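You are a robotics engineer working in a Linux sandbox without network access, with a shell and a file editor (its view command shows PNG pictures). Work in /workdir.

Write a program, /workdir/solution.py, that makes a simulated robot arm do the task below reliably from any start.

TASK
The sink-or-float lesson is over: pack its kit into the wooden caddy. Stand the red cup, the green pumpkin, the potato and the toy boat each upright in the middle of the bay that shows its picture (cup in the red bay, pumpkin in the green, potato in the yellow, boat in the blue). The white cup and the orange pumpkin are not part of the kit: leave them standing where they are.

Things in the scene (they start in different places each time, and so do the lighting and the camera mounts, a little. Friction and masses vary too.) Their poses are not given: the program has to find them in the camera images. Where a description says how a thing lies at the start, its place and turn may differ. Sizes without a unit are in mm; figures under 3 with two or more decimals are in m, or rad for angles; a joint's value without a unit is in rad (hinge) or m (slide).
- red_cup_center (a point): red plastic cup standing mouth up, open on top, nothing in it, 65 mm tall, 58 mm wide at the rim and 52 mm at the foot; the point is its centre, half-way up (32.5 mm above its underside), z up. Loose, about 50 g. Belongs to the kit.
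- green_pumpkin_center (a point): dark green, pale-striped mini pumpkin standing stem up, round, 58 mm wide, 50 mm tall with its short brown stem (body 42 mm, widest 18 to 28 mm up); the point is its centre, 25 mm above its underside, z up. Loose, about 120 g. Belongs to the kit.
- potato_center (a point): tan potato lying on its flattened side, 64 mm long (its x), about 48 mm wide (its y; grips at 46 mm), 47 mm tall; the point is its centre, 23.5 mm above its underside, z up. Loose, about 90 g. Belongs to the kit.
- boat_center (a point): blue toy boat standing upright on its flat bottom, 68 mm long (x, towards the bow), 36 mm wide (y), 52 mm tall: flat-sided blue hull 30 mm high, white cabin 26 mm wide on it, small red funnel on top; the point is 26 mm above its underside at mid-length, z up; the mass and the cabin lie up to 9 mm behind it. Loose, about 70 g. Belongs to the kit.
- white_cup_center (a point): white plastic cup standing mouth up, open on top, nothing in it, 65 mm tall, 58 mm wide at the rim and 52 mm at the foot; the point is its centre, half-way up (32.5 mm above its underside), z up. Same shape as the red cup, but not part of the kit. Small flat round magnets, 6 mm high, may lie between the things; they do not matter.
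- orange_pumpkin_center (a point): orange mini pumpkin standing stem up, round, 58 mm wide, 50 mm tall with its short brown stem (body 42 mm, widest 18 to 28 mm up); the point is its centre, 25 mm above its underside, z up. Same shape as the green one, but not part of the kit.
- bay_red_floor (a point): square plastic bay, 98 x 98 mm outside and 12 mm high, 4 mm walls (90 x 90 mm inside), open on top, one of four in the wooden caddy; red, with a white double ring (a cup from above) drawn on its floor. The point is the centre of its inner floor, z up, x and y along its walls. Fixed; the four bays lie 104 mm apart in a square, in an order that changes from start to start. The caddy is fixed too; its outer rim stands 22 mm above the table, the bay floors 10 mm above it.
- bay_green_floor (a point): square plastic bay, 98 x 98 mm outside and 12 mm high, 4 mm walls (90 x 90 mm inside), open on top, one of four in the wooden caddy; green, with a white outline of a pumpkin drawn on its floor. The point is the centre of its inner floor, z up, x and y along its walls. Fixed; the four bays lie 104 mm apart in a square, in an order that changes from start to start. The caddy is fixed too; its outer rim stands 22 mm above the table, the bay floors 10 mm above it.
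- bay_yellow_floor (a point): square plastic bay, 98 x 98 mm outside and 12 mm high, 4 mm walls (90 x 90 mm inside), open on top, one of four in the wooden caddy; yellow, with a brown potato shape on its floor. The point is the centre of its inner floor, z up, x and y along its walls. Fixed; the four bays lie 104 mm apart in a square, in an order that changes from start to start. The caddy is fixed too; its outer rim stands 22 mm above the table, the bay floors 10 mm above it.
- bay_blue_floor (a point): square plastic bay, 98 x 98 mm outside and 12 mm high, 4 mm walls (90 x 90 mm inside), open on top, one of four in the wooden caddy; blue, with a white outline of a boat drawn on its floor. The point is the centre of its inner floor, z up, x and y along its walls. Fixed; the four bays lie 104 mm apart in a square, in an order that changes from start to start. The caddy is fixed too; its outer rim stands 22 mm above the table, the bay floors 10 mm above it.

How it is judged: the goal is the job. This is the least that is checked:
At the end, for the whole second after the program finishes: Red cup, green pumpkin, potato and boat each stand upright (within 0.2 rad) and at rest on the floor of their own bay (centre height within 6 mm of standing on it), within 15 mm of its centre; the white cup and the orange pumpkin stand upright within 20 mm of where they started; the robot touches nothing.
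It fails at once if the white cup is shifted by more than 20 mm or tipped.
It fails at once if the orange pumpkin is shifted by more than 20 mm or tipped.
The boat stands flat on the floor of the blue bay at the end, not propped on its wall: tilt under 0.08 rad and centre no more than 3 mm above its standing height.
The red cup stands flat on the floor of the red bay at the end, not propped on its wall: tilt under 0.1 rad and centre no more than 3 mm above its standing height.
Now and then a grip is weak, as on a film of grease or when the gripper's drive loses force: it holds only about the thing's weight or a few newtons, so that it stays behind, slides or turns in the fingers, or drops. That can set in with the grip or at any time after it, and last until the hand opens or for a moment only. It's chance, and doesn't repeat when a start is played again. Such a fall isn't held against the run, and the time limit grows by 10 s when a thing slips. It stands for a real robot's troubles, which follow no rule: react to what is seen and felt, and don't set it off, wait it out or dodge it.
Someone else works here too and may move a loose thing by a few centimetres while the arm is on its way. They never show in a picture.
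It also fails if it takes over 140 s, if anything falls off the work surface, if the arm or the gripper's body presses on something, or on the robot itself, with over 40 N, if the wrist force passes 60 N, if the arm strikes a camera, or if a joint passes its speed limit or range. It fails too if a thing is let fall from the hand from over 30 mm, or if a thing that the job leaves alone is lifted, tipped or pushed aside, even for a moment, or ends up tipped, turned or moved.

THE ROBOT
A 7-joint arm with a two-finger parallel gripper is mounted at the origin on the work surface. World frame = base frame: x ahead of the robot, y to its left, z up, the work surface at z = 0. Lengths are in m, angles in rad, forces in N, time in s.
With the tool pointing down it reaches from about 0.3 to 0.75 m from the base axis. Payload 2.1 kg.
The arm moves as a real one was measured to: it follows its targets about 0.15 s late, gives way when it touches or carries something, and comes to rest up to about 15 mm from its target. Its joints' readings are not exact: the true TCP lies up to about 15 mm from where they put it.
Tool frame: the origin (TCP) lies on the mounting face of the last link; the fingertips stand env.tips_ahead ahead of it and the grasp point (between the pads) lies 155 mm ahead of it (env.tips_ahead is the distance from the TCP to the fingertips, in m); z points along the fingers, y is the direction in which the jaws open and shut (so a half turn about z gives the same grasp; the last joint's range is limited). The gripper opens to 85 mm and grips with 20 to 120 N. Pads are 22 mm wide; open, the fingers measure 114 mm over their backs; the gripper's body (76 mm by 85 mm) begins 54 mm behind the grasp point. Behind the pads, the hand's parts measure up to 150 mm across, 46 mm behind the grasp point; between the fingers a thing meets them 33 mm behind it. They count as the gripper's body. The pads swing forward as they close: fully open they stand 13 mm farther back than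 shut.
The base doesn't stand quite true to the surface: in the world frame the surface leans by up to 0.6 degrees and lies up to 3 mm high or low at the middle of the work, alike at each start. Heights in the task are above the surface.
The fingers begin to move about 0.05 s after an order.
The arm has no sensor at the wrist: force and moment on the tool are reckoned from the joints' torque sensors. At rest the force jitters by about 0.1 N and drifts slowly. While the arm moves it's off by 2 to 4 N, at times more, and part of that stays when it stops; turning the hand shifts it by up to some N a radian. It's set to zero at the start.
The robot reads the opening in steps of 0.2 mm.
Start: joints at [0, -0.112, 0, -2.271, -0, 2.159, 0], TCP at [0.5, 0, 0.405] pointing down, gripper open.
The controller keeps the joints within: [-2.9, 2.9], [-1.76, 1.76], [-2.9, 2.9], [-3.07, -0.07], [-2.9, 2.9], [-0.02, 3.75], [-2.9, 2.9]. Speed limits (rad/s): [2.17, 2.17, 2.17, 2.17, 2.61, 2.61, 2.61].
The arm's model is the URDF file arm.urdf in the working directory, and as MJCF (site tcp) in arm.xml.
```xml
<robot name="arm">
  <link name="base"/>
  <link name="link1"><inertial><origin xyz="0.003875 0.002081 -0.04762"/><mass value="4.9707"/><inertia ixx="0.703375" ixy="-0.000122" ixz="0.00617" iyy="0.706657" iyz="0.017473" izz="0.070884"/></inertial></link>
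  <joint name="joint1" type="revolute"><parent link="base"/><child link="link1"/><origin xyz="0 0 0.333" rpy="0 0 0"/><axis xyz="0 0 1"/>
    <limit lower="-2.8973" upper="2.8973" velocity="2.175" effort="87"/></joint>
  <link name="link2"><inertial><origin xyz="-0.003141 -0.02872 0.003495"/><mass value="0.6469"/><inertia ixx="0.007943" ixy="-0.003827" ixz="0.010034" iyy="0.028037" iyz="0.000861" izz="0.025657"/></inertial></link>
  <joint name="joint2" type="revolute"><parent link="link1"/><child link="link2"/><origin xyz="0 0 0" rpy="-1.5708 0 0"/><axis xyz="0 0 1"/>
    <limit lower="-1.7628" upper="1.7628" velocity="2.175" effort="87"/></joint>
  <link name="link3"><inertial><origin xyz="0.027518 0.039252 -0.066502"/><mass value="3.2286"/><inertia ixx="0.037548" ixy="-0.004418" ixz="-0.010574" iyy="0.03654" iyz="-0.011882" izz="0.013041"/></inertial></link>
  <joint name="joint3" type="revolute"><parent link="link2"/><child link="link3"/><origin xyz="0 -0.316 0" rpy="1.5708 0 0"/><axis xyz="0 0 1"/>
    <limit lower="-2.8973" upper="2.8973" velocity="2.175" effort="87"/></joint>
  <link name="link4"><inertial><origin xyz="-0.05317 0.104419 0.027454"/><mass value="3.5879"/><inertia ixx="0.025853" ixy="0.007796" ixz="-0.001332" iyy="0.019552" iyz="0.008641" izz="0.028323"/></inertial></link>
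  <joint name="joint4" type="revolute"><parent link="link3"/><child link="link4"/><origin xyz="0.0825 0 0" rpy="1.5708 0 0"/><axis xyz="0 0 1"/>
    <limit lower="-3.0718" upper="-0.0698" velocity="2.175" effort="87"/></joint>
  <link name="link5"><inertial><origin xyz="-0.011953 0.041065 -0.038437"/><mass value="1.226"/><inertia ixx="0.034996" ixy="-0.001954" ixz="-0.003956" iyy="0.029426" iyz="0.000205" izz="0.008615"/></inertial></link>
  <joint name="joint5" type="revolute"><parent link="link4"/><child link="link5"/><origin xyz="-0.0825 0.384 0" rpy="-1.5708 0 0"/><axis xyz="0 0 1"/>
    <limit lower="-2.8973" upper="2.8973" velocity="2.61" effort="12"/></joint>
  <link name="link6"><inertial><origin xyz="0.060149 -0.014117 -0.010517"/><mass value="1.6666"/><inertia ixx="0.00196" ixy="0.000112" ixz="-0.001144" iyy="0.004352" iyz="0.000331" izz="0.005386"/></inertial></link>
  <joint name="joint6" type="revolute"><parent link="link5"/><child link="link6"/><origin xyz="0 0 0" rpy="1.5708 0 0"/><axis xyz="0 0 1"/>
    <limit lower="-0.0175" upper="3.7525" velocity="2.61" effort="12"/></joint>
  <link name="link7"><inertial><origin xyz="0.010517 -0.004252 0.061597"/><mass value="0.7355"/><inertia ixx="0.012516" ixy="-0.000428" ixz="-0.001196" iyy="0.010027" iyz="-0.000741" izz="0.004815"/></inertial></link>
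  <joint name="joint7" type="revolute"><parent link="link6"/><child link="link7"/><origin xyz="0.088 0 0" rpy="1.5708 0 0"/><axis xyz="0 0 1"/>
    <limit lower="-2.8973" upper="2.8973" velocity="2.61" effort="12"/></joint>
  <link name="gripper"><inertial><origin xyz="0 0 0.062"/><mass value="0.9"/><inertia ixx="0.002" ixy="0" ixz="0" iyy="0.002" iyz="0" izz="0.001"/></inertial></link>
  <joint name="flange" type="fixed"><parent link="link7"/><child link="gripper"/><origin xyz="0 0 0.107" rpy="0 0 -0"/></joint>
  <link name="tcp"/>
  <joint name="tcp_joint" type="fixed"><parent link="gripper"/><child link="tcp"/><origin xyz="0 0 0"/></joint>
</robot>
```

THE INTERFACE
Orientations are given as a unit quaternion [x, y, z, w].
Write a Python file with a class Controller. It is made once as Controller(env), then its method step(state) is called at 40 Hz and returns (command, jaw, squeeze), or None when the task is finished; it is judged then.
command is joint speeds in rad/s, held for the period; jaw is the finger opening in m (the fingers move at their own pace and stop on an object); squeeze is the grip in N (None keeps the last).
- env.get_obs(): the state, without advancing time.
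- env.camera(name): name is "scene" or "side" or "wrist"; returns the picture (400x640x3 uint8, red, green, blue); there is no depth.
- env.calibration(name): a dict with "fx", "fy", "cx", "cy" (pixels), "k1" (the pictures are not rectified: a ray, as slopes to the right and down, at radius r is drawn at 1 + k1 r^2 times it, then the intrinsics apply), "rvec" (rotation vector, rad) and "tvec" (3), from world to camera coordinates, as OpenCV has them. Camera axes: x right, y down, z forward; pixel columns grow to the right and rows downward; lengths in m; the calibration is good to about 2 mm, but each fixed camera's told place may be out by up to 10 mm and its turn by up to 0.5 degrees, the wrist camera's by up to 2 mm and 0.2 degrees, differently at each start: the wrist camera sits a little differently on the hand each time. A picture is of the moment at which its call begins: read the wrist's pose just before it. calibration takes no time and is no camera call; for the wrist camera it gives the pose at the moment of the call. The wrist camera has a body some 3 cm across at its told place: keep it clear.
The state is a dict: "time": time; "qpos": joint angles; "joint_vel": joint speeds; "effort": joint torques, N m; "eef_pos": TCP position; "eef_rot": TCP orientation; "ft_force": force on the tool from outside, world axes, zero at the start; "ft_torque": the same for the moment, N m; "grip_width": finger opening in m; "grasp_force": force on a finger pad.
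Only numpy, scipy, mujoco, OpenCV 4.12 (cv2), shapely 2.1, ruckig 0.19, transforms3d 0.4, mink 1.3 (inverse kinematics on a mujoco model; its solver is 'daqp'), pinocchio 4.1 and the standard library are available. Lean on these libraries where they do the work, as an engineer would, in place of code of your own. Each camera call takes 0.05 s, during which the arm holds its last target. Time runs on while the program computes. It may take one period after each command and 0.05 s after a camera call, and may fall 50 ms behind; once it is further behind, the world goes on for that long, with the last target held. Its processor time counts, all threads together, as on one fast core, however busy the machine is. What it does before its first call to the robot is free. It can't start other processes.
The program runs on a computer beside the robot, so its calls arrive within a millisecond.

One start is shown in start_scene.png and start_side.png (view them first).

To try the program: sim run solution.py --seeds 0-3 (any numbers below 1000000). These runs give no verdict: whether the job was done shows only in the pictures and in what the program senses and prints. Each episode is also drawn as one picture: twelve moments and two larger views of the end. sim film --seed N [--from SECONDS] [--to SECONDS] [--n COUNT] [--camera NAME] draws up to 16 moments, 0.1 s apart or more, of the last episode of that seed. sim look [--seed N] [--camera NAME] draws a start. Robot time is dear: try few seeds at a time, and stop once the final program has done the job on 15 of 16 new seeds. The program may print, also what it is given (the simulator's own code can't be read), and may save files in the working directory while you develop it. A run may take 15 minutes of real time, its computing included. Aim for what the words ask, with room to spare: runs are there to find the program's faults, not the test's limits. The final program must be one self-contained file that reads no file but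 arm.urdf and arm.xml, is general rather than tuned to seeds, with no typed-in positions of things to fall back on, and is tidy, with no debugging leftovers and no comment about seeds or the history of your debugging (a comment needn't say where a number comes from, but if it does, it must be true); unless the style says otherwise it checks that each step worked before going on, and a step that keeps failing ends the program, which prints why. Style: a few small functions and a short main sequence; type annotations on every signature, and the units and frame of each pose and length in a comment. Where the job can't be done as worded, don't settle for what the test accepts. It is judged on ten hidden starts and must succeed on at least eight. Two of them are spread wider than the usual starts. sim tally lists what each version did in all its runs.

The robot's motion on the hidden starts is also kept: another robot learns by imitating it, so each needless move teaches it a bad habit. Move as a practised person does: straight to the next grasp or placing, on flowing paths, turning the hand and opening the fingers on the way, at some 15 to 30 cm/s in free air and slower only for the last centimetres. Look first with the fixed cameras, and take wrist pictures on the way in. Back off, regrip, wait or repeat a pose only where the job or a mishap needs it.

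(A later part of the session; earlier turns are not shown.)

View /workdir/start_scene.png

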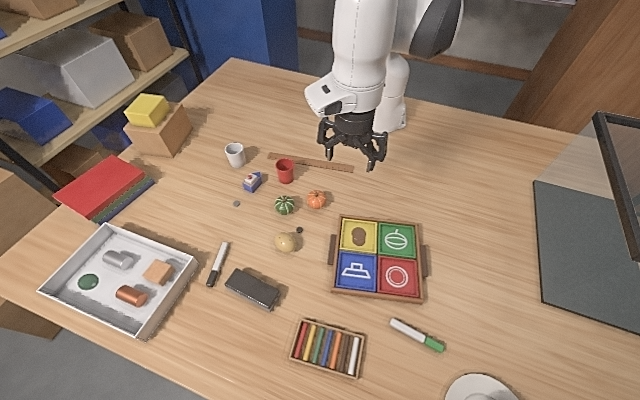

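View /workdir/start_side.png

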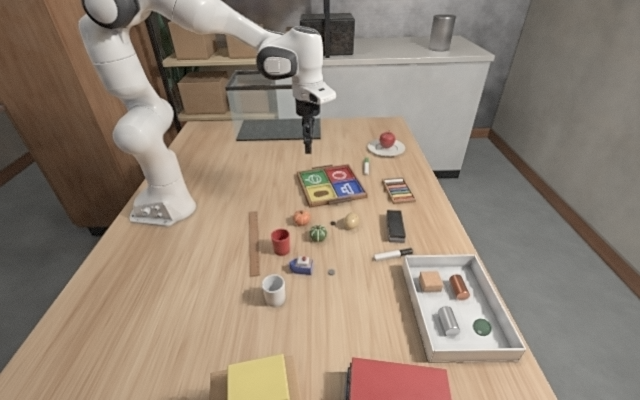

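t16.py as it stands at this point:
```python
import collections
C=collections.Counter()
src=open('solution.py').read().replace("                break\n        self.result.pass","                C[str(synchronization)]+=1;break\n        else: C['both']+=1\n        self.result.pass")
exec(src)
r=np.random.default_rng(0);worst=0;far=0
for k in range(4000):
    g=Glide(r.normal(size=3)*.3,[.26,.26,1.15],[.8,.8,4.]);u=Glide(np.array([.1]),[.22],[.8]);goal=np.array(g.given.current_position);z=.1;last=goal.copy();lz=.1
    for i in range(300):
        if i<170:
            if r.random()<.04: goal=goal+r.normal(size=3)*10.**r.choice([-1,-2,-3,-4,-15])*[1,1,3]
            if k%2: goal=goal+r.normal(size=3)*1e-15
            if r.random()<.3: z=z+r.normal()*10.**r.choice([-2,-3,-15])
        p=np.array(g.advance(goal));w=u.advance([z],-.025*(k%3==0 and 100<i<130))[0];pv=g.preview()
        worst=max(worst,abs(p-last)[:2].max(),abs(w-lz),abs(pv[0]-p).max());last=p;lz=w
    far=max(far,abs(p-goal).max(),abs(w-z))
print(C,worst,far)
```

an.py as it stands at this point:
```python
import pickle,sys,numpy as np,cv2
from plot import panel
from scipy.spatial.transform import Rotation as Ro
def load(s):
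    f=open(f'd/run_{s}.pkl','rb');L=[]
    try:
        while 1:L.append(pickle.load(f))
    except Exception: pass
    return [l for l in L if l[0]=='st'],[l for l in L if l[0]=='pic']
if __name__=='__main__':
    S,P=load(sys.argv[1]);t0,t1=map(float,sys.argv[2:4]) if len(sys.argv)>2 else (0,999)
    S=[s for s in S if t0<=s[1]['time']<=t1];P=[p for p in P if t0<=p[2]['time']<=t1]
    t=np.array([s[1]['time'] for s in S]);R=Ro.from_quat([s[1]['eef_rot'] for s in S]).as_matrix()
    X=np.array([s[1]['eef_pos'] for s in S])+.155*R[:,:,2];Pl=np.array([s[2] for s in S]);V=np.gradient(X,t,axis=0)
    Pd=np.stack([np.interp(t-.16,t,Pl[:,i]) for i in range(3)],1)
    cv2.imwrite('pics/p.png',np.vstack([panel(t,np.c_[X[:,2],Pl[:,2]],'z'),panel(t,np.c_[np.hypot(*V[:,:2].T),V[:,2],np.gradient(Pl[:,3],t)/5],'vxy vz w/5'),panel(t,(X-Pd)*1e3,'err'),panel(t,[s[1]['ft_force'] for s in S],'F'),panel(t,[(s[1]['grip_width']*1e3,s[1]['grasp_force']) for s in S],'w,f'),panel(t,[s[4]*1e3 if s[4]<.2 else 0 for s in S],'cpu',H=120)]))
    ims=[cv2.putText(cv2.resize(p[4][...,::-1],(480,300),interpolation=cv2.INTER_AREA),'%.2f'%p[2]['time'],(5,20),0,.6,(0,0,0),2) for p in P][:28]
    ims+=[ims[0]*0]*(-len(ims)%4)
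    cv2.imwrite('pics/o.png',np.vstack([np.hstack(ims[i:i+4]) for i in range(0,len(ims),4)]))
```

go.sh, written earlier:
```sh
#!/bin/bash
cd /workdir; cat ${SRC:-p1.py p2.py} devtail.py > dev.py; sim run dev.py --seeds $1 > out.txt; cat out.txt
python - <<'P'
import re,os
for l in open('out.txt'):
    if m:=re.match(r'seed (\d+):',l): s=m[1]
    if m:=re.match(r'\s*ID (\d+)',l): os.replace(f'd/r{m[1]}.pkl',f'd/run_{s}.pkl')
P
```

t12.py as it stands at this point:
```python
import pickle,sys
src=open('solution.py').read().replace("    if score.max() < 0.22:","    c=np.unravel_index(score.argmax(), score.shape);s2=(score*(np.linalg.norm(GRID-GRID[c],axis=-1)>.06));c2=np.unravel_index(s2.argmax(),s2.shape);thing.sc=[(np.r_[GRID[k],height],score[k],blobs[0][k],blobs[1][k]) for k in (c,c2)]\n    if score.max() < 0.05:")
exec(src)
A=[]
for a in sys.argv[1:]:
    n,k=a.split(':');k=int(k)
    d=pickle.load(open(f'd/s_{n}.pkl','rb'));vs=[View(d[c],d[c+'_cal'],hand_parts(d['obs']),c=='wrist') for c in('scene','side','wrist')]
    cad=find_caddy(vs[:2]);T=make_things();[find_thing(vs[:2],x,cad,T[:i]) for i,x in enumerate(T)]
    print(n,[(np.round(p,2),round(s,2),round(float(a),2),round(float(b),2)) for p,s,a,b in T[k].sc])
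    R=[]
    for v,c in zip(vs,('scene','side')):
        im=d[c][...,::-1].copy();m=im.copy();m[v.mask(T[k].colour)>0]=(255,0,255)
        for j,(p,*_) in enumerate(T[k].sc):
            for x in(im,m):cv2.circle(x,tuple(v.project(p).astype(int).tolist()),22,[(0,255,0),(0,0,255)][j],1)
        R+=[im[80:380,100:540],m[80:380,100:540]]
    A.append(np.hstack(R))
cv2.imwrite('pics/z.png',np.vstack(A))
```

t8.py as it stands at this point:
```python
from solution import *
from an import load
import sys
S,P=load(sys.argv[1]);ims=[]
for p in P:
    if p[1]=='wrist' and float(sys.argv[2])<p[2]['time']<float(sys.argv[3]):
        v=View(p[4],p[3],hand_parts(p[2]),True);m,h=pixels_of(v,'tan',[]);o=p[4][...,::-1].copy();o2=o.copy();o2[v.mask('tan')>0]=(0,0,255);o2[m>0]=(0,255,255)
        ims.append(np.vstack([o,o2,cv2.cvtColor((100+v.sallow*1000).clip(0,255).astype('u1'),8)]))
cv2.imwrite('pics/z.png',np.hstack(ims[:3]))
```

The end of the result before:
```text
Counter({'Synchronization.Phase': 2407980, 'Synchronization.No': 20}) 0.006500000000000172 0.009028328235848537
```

```bash
cd /workdir; sed -i 's/range(300)/range(400)/;s/range(4000)/range(2500)/' t16.py; timeout 600 python t16.py; timeout 1500 sim run solution.py --seeds 211,214 | grep -v printed:
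```

```text
Counter({'Synchronization.Phase': 2004987, 'Synchronization.No': 13}) 0.006500000000000172 9.357959546152372e-09
seed 211: ran (38.45 s, 0.17 s of it while the program computed)
  peaks (forces smoothed over 0.04 s; joint_speed as a share of its limit): {'wrist_N': 12.79, 'joint_speed': 0.84}; upsets: ['red_cup was moved 22 mm at 6.8 s']
    At 24.9 s the potato is not standing upright under the hand.
    At 27.4 s the potato is not standing upright under the hand.
    At 33.8 s the fingers got no firm hold of the potato.
    At 36.3 s the potato is not standing upright under the hand.
    Stopped: the potato is not standing upright under the hand, after 4 tries.
seed 214: ran (26.47 s, 0.15 s of it while the program computed)
  peaks (forces smoothed over 0.04 s; joint_speed as a share of its limit): {'wrist_N': 9.63, 'joint_speed': 0.72}; upsets: ['red_cup was moved 24 mm at 0.8 s']
    The kit is packed.
seed 211 drawn, picture: /workdir/pics/film_129_211.png
seed 214 drawn, picture: /workdir/pics/film_129_214.png
2 run
```

```bash
cd /workdir; timeout 900 ./go.sh 211 | grep -v -e drawn -e printed -e ID; timeout 100 python an.py 211 20 40
```

View /workdir/pics/film_129_211.png

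View /workdir/pics/o.png

```text
seed 211: ran (39.32 s, 0.37 s of it while the program computed)
  peaks (forces smoothed over 0.04 s; joint_speed as a share of its limit): {'wrist_N': 9.54, 'joint_speed': 0.66}; upsets: ['red_cup was moved 22 mm at 7.0 s']
    5.4 boat clr 61 inhand [ -6.5 -32.1] yaw -1.02 dz 0.2 off 3.1
    13.4 red cup clr 61 inhand [  0.8 -53.3] yaw -1.47 dz -1.0 off 4.3
    22.5 green pumpkin clr 9 inhand [  0.3 -33. ] yaw -1.96 dz -4.1 off 3.3
    At 25.1 s the potato is not standing upright under the hand.
    At 31.0 s the fingers got no firm hold of the potato.
    At 33.6 s the potato is not standing upright under the hand.
    At 37.2 s the fingers got no firm hold of the potato.
    Stopped: the fingers got no firm hold of the potato, after 4 tries.
1 run
```

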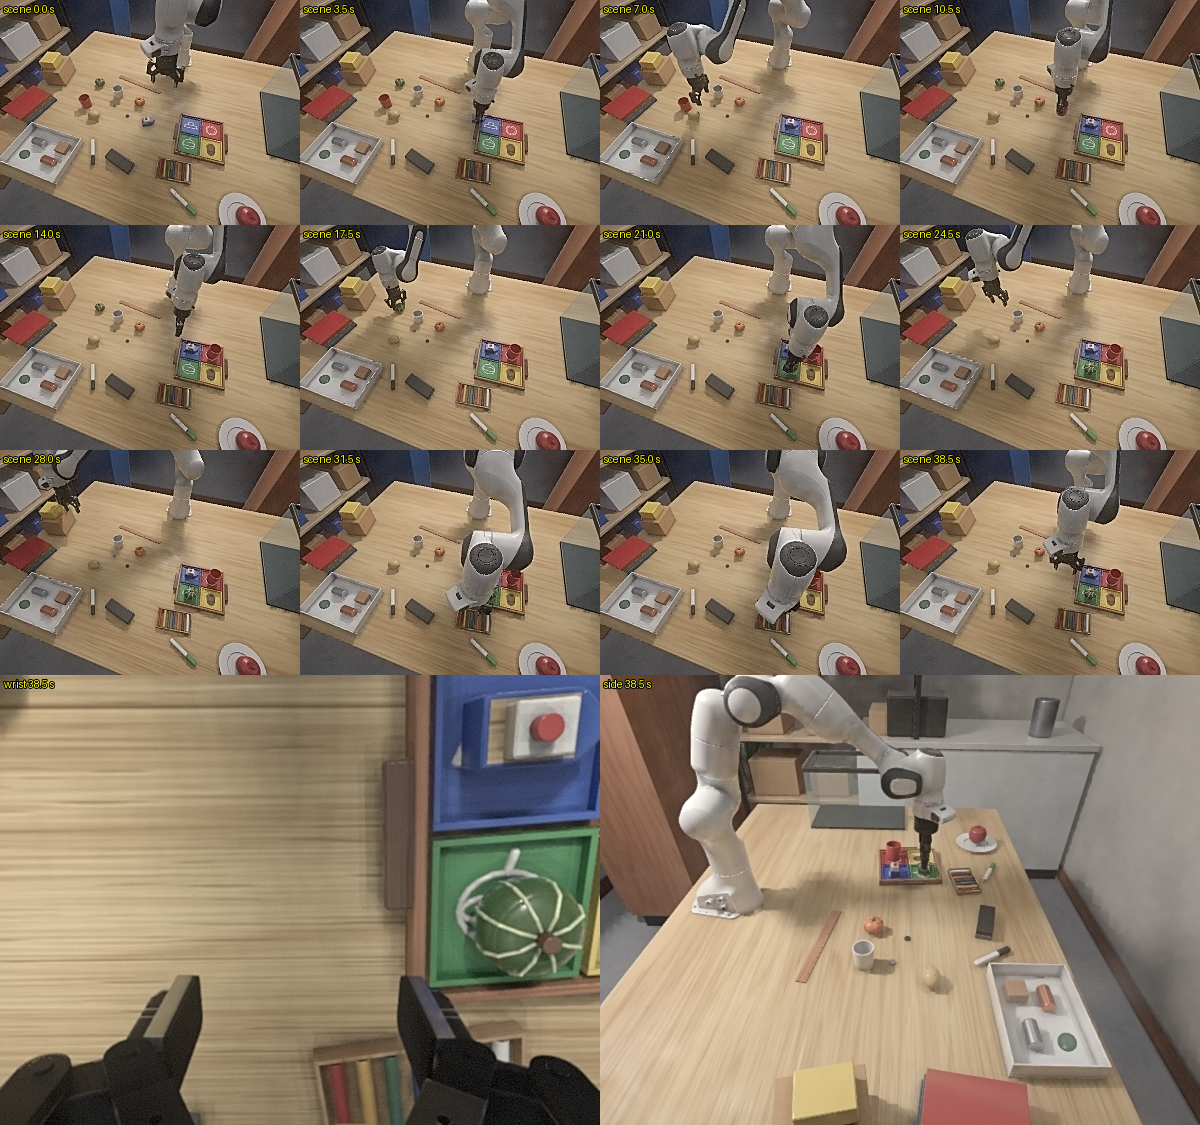

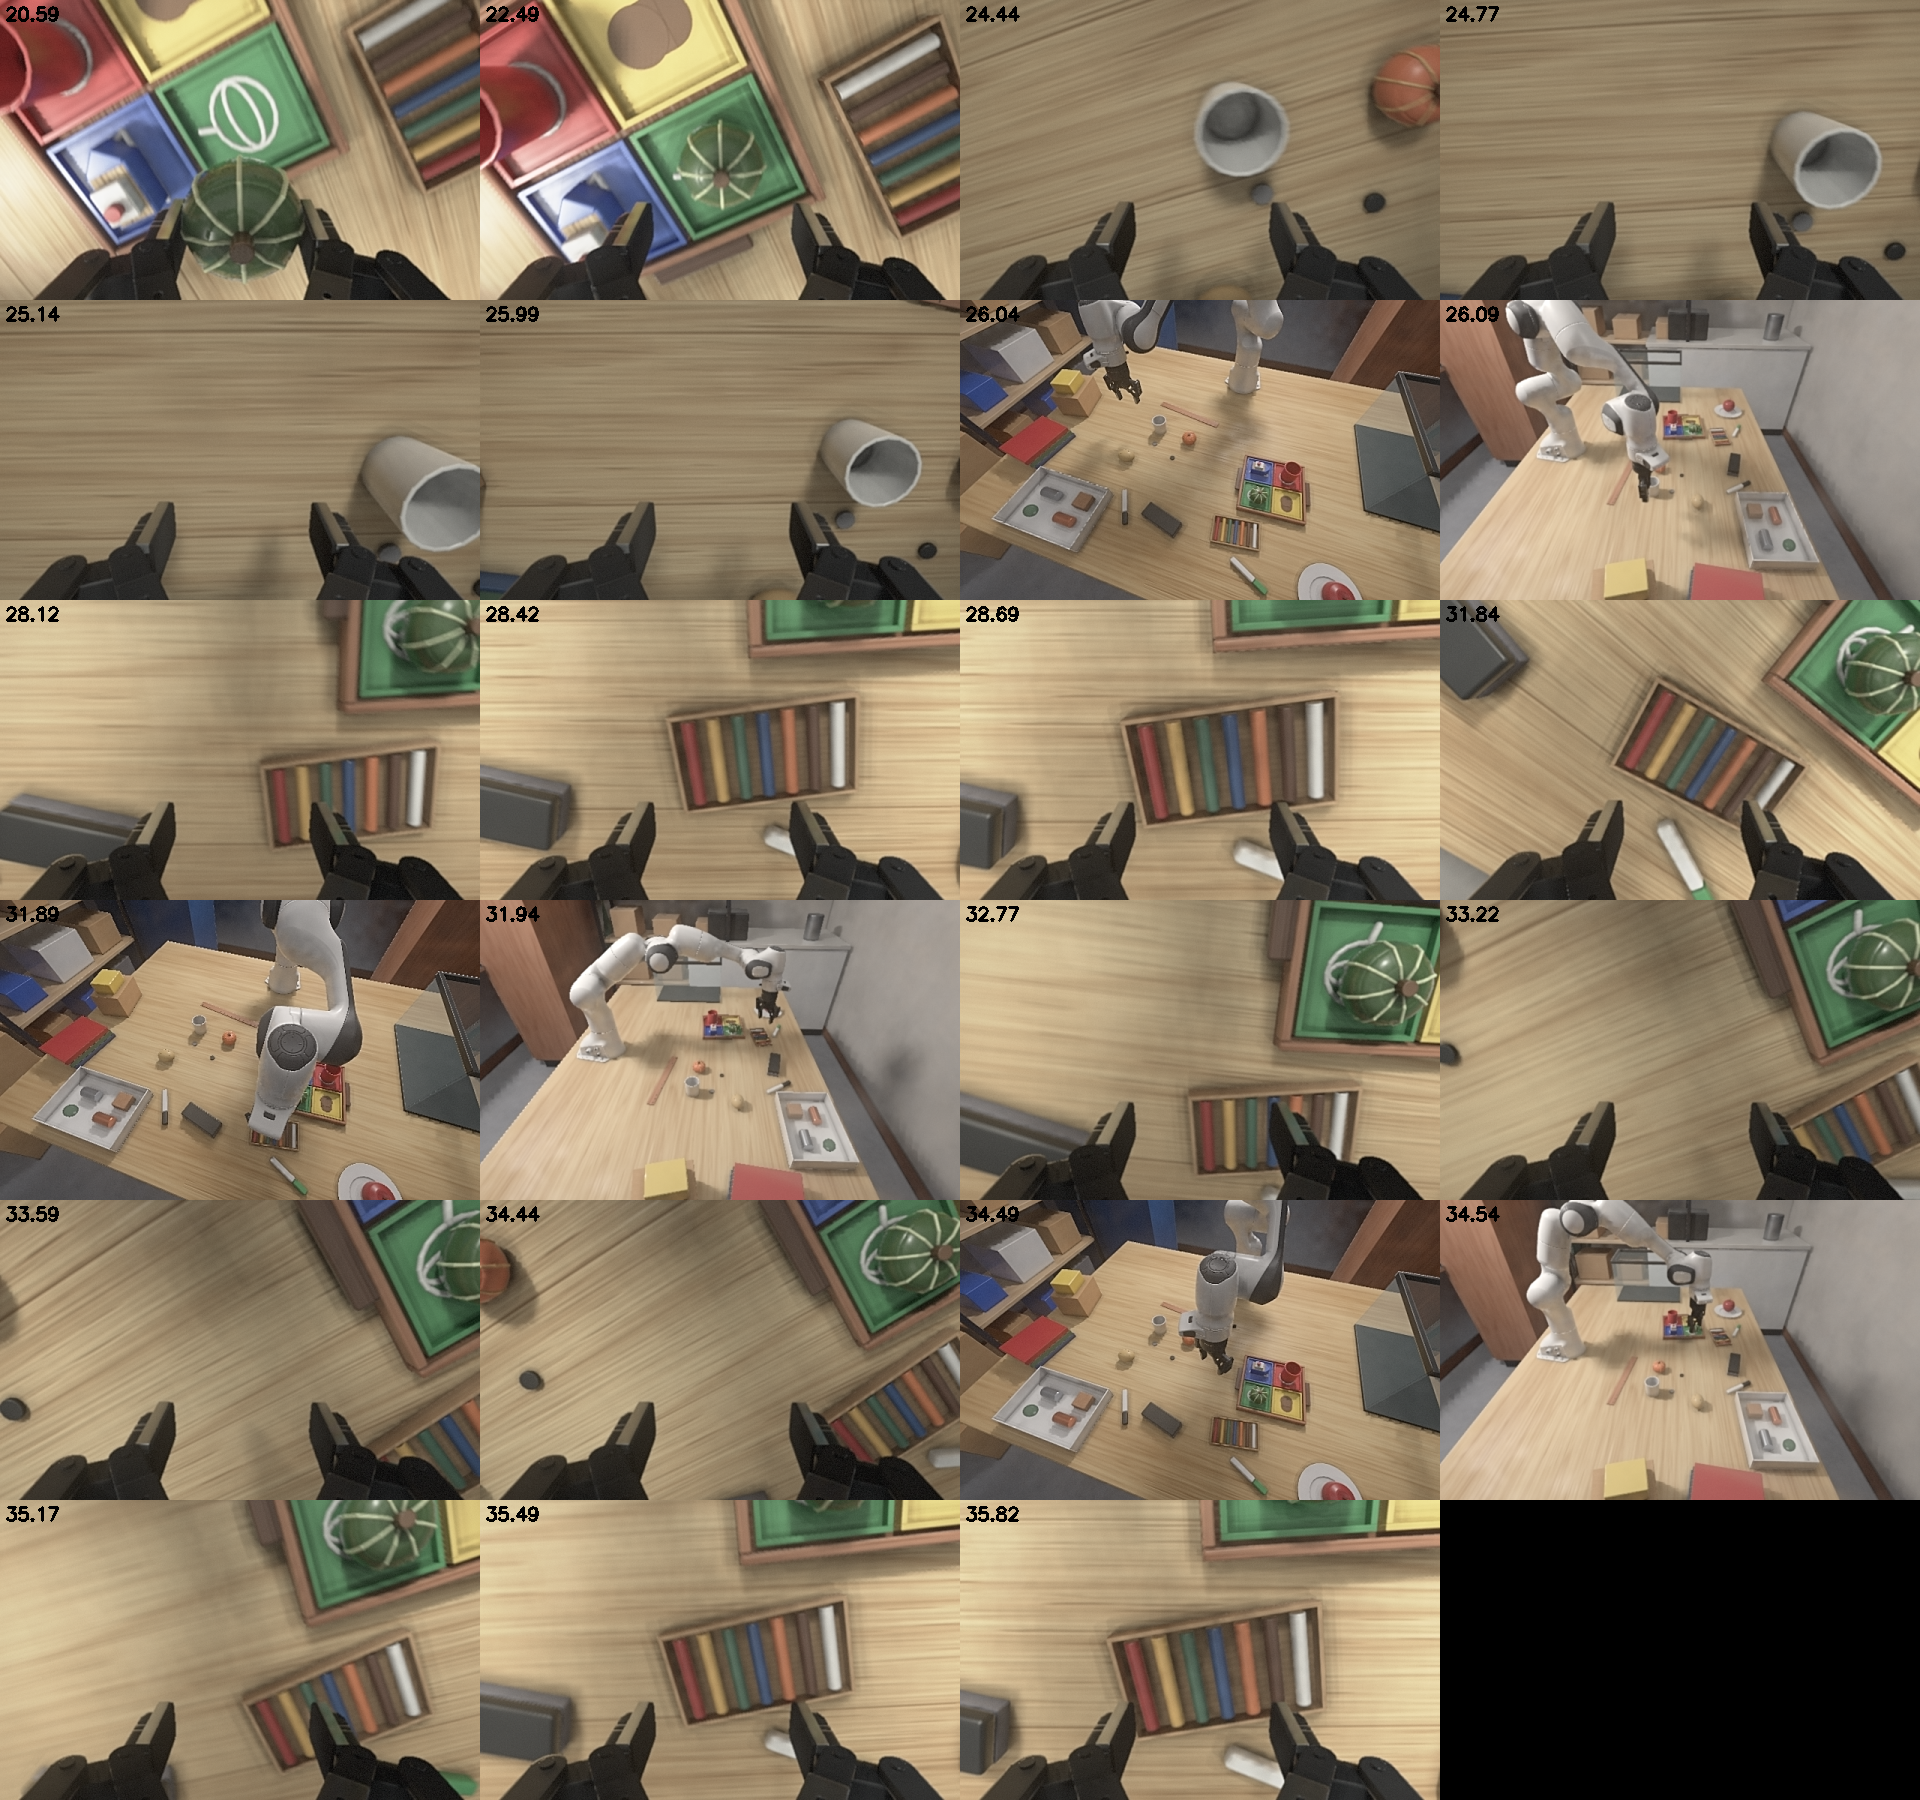

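```bash
cd /workdir; python - <<'E'
from an import *
for s in (211,206,21,22):
    S,P=load(s);d={'obs':P[0][2]}
    for p in P[:3]: d[p[1]]=p[4];d[p[1]+'_cal']=p[3]
    pickle.dump(d,open('d/s_%03d.pkl'%s,'wb'))
E
cat > t17.py <<'E'
import pickle,sys
exec(open('solution.py').read())
A=[]
for n in sys.argv[1:]:
    d=pickle.load(open(f'd/s_{n}.pkl','rb'));vs=[View(d[c],d[c+'_cal'],hand_parts(d['obs']),c=='wrist') for c in('scene','side')]
    R=[]
    for v,c in zip(vs,('scene','side')):
        w=np.s_[150:310,140:360] if c=='scene' else np.s_[210:370,220:440]
        g=lambda x,k:cv2.cvtColor(np.clip(128+x*k,0,255).astype('u1'),cv2.COLOR_GRAY2BGR)
        A.append(cv2.resize(np.hstack([x[w] for x in(d[c][...,::-1],g(v.tan(),1500),g(v.rg,1000),g(v.gb,1000))]),None,fx=2,fy=2))
cv2.imwrite('pics/z.png',np.vstack(A))
E
timeout 100 python t17.py 211 132 018
```

View /workdir/pics/z.png

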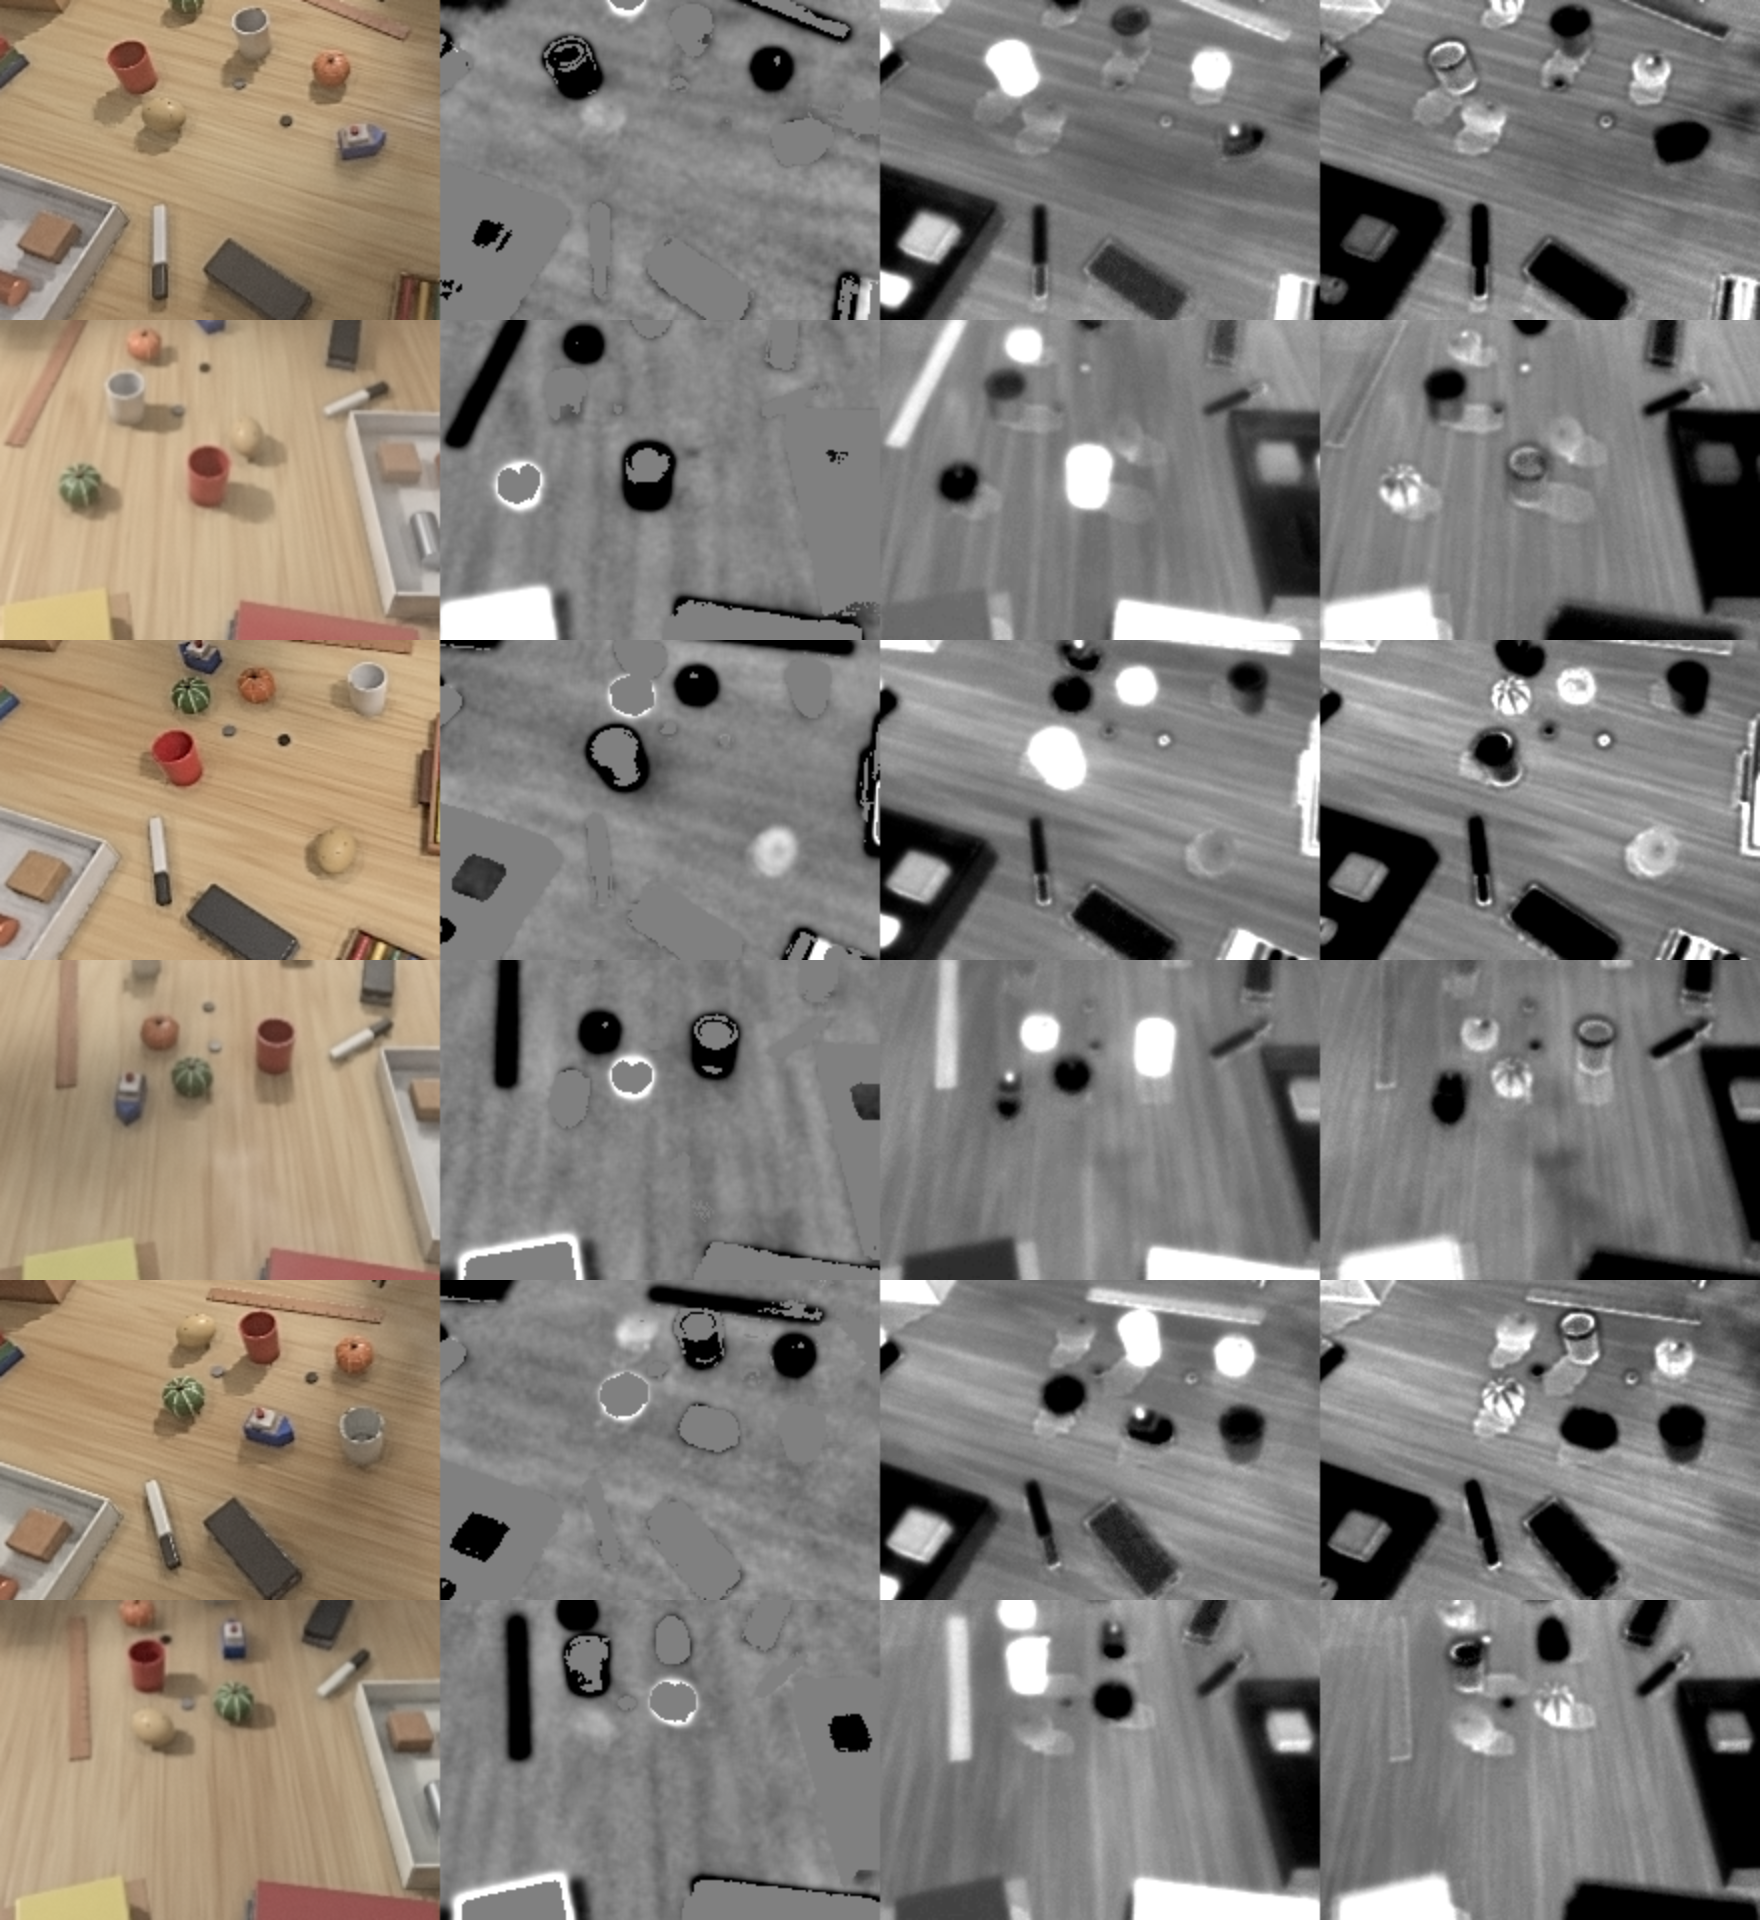

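```bash
cd /workdir; cat > t18.py <<'E'
import pickle,glob,os
exec(open('solution.py').read())
D=[]
for f in sorted(glob.glob('d/s_*.pkl')):
    d=pickle.load(open(f,'rb'));vs=[View(d[c],d[c+'_cal'],hand_parts(d['obs']),c=='wrist') for c in('scene','side')]
    cad=find_caddy(vs);T=make_things();[find_thing(vs,x,cad,T[:i]) for i,x in enumerate(T)];n=f[4:7];p=T[5].pose[:2]
    if n=='211':
        r=vs[0].rays(np.array([[140+163/2,150+116/2]]))[0];p=(vs[0].eye+r*(.0235-vs[0].eye[2])/r[2])[:2];print(p)
    F=[]
    for v in vs:
        hid=v.hidden([cad.rim(c) for c in BAY_COLOURS])|v.silhouettes([t.points() for t in T[:5]],.004)
        like=(v.rg>-.12)&(v.rg<.16)&(v.gb>-.06)&(v.sallow<.22)&(v.light>-.9)&(v.sallow>-.1)
        ok=(cv2.erode(like.view('u1'),disc(1))>0)&(hid==0)
        ch=[]
        for c,k in((v.gb,1000),(v.rg,1000),(v.light,250)):
            c=cv2.blur(c,(3,3));co=c[::4,::4];w=cv2.medianBlur(np.where(ok[::4,::4],np.clip(k*co+128,0,255),128).astype('u1'),15)
            ch.append(v.from_above((c-cv2.resize((w.astype('f4')-128)/k,c.shape[::-1]))*ok,.0235))
        F.append(ch+[v.from_above(ok,.0235),v.from_above((~like)&(hid==0),.0235)])
    D.append((n,p,F,[t.pose[:2] for t in T[:5]]))
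pickle.dump(D,open('d/pot.pkl','wb'))
E
cat > t19.py <<'E'
import pickle
exec(open('solution.py').read())
D=pickle.load(open('d/pot.pkl','rb'));RR=[np.linalg.norm(GRID-d[1],axis=-1) for d in D]
def ev(al,be,sat,gate,w=(.7,.2,1.1)):
    R=[]
    for (n,p,F,O),r in zip(D,RR):
        B=[]
        for gb,rg,li,ok,bad in F:
            s=np.clip((gb-al*rg+be*li)/sat,0,1)-gate*bad;B.append(np.maximum(cv2.blur(s,(11,11))-cv2.blur(s+gate*bad,(25,25)),0)*IN_REACH)
        s=w[0]*B[0]+w[1]*B[1]+w[2]*np.sqrt(B[0]*B[1]);a,b=s[r<.02].max(),s[r>.06].max();R.append((b/max(a,1e-3),n,a,GRID[np.unravel_index((s*(r>.06)).argmax(),s.shape)]))
    R.sort(key=lambda x:-x[0]);print(al,be,sat,gate,' '.join('%s %.2f'%(n,r) for r,n,a,_ in R[:6]),'min %.2f'%min(x[2] for x in R),R[0][3].round(2))
for al in(0,.4,.8,1.2):
  for be in(0,.05,.1):
    for sat in(.05,.08): ev(al,be,sat,1)
E
timeout 600 python t18.py; timeout 900 python t19.py
```

```text
[ 0.60770013 -0.32984133]
0 0 0.05 1 139 0.97 006 0.95 116 0.91 112 0.90 102 0.84 118 0.84 min 0.61 [ 0.32 -0.66]
0 0 0.08 1 139 1.10 108 0.95 112 0.95 115 0.93 117 0.93 137 0.92 min 0.50 [ 0.32 -0.66]
0 0.05 0.05 1 116 0.83 118 0.77 139 0.77 006 0.71 117 0.69 112 0.69 min 0.59 [ 0.43 -0.61]
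0 0.05 0.08 1 139 0.90 117 0.84 108 0.80 016 0.71 115 0.69 116 0.68 min 0.49 [ 0.32 -0.66]
0 0.1 0.05 1 118 0.66 005 0.61 116 0.59 016 0.57 121 0.57 137 0.56 min 0.65 [ 0.35 -0.64]
0 0.1 0.08 1 016 0.81 117 0.70 139 0.66 108 0.63 118 0.60 137 0.51 min 0.44 [ 0.39 -0.61]
0.4 0 0.05 1 139 0.74 211 0.69 116 0.63 108 0.63 005 0.62 137 0.61 min 0.64 [ 0.32 -0.66]
0.4 0 0.08 1 108 0.87 139 0.82 117 0.73 211 0.60 016 0.59 115 0.55 min 0.52 [ 0.32 -0.65]
0.4 0.05 0.05 1 005 0.60 139 0.56 117 0.54 121 0.51 137 0.49 206 0.49 min 0.76 [ 0.42 -0.63]
0.4 0.05 0.08 1 016 0.62 108 0.58 117 0.47 139 0.47 020 0.41 118 0.40 min 0.49 [ 0.39 -0.61]
0.4 0.1 0.05 1 005 0.52 009 0.39 016 0.38 121 0.37 137 0.37 017 0.36 min 0.67 [ 0.42 -0.63]
0.4 0.1 0.08 1 016 0.42 211 0.42 005 0.37 108 0.36 019 0.33 020 0.31 min 0.42 [ 0.39 -0.61]
0.8 0 0.05 1 211 0.58 108 0.49 005 0.46 119 0.46 121 0.42 007 0.42 min 0.69 [ 0.42 -0.42]
0.8 0 0.08 1 211 0.55 108 0.54 118 0.35 016 0.34 119 0.33 017 0.31 min 0.49 [ 0.42 -0.42]
0.8 0.05 0.05 1 005 0.35 211 0.30 019 0.30 017 0.28 121 0.28 137 0.27 min 0.64 [ 0.42 -0.63]
0.8 0.05 0.08 1 211 0.44 129 0.27 108 0.27 005 0.24 206 0.22 019 0.22 min 0.40 [ 0.42 -0.58]
0.8 0.1 0.05 1 211 0.48 129 0.30 132 0.29 005 0.28 103 0.27 019 0.26 min 0.48 [ 0.42 -0.58]
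0.8 0.1 0.08 1 211 0.69 129 0.36 132 0.28 103 0.25 136 0.24 128 0.22 min 0.30 [ 0.41 -0.58]
1.2 0 0.05 1 211 0.46 129 0.33 132 0.33 004 0.28 021 0.28 206 0.28 min 0.58 [ 0.42 -0.41]
1.2 0 0.08 1 211 0.52 129 0.40 132 0.33 138 0.31 206 0.27 104 0.26 min 0.37 [ 0.42 -0.41]
1.2 0.05 0.05 1 211 0.45 132 0.42 129 0.42 119 0.33 103 0.28 010 0.27 min 0.43 [ 0.56 -0.5 ]
1.2 0.05 0.08 1 211 0.64 129 0.53 132 0.40 136 0.31 119 0.30 108 0.29 min 0.27 [ 0.41 -0.58]
1.2 0.1 0.05 1 211 0.78 132 0.74 129 0.51 103 0.46 119 0.46 118 0.36 min 0.31 [ 0.41 -0.58]
1.2 0.1 0.08 1 211 1.11 132 0.70 129 0.66 103 0.45 119 0.44 108 0.38 min 0.19 [ 0.41 -0.58]
```

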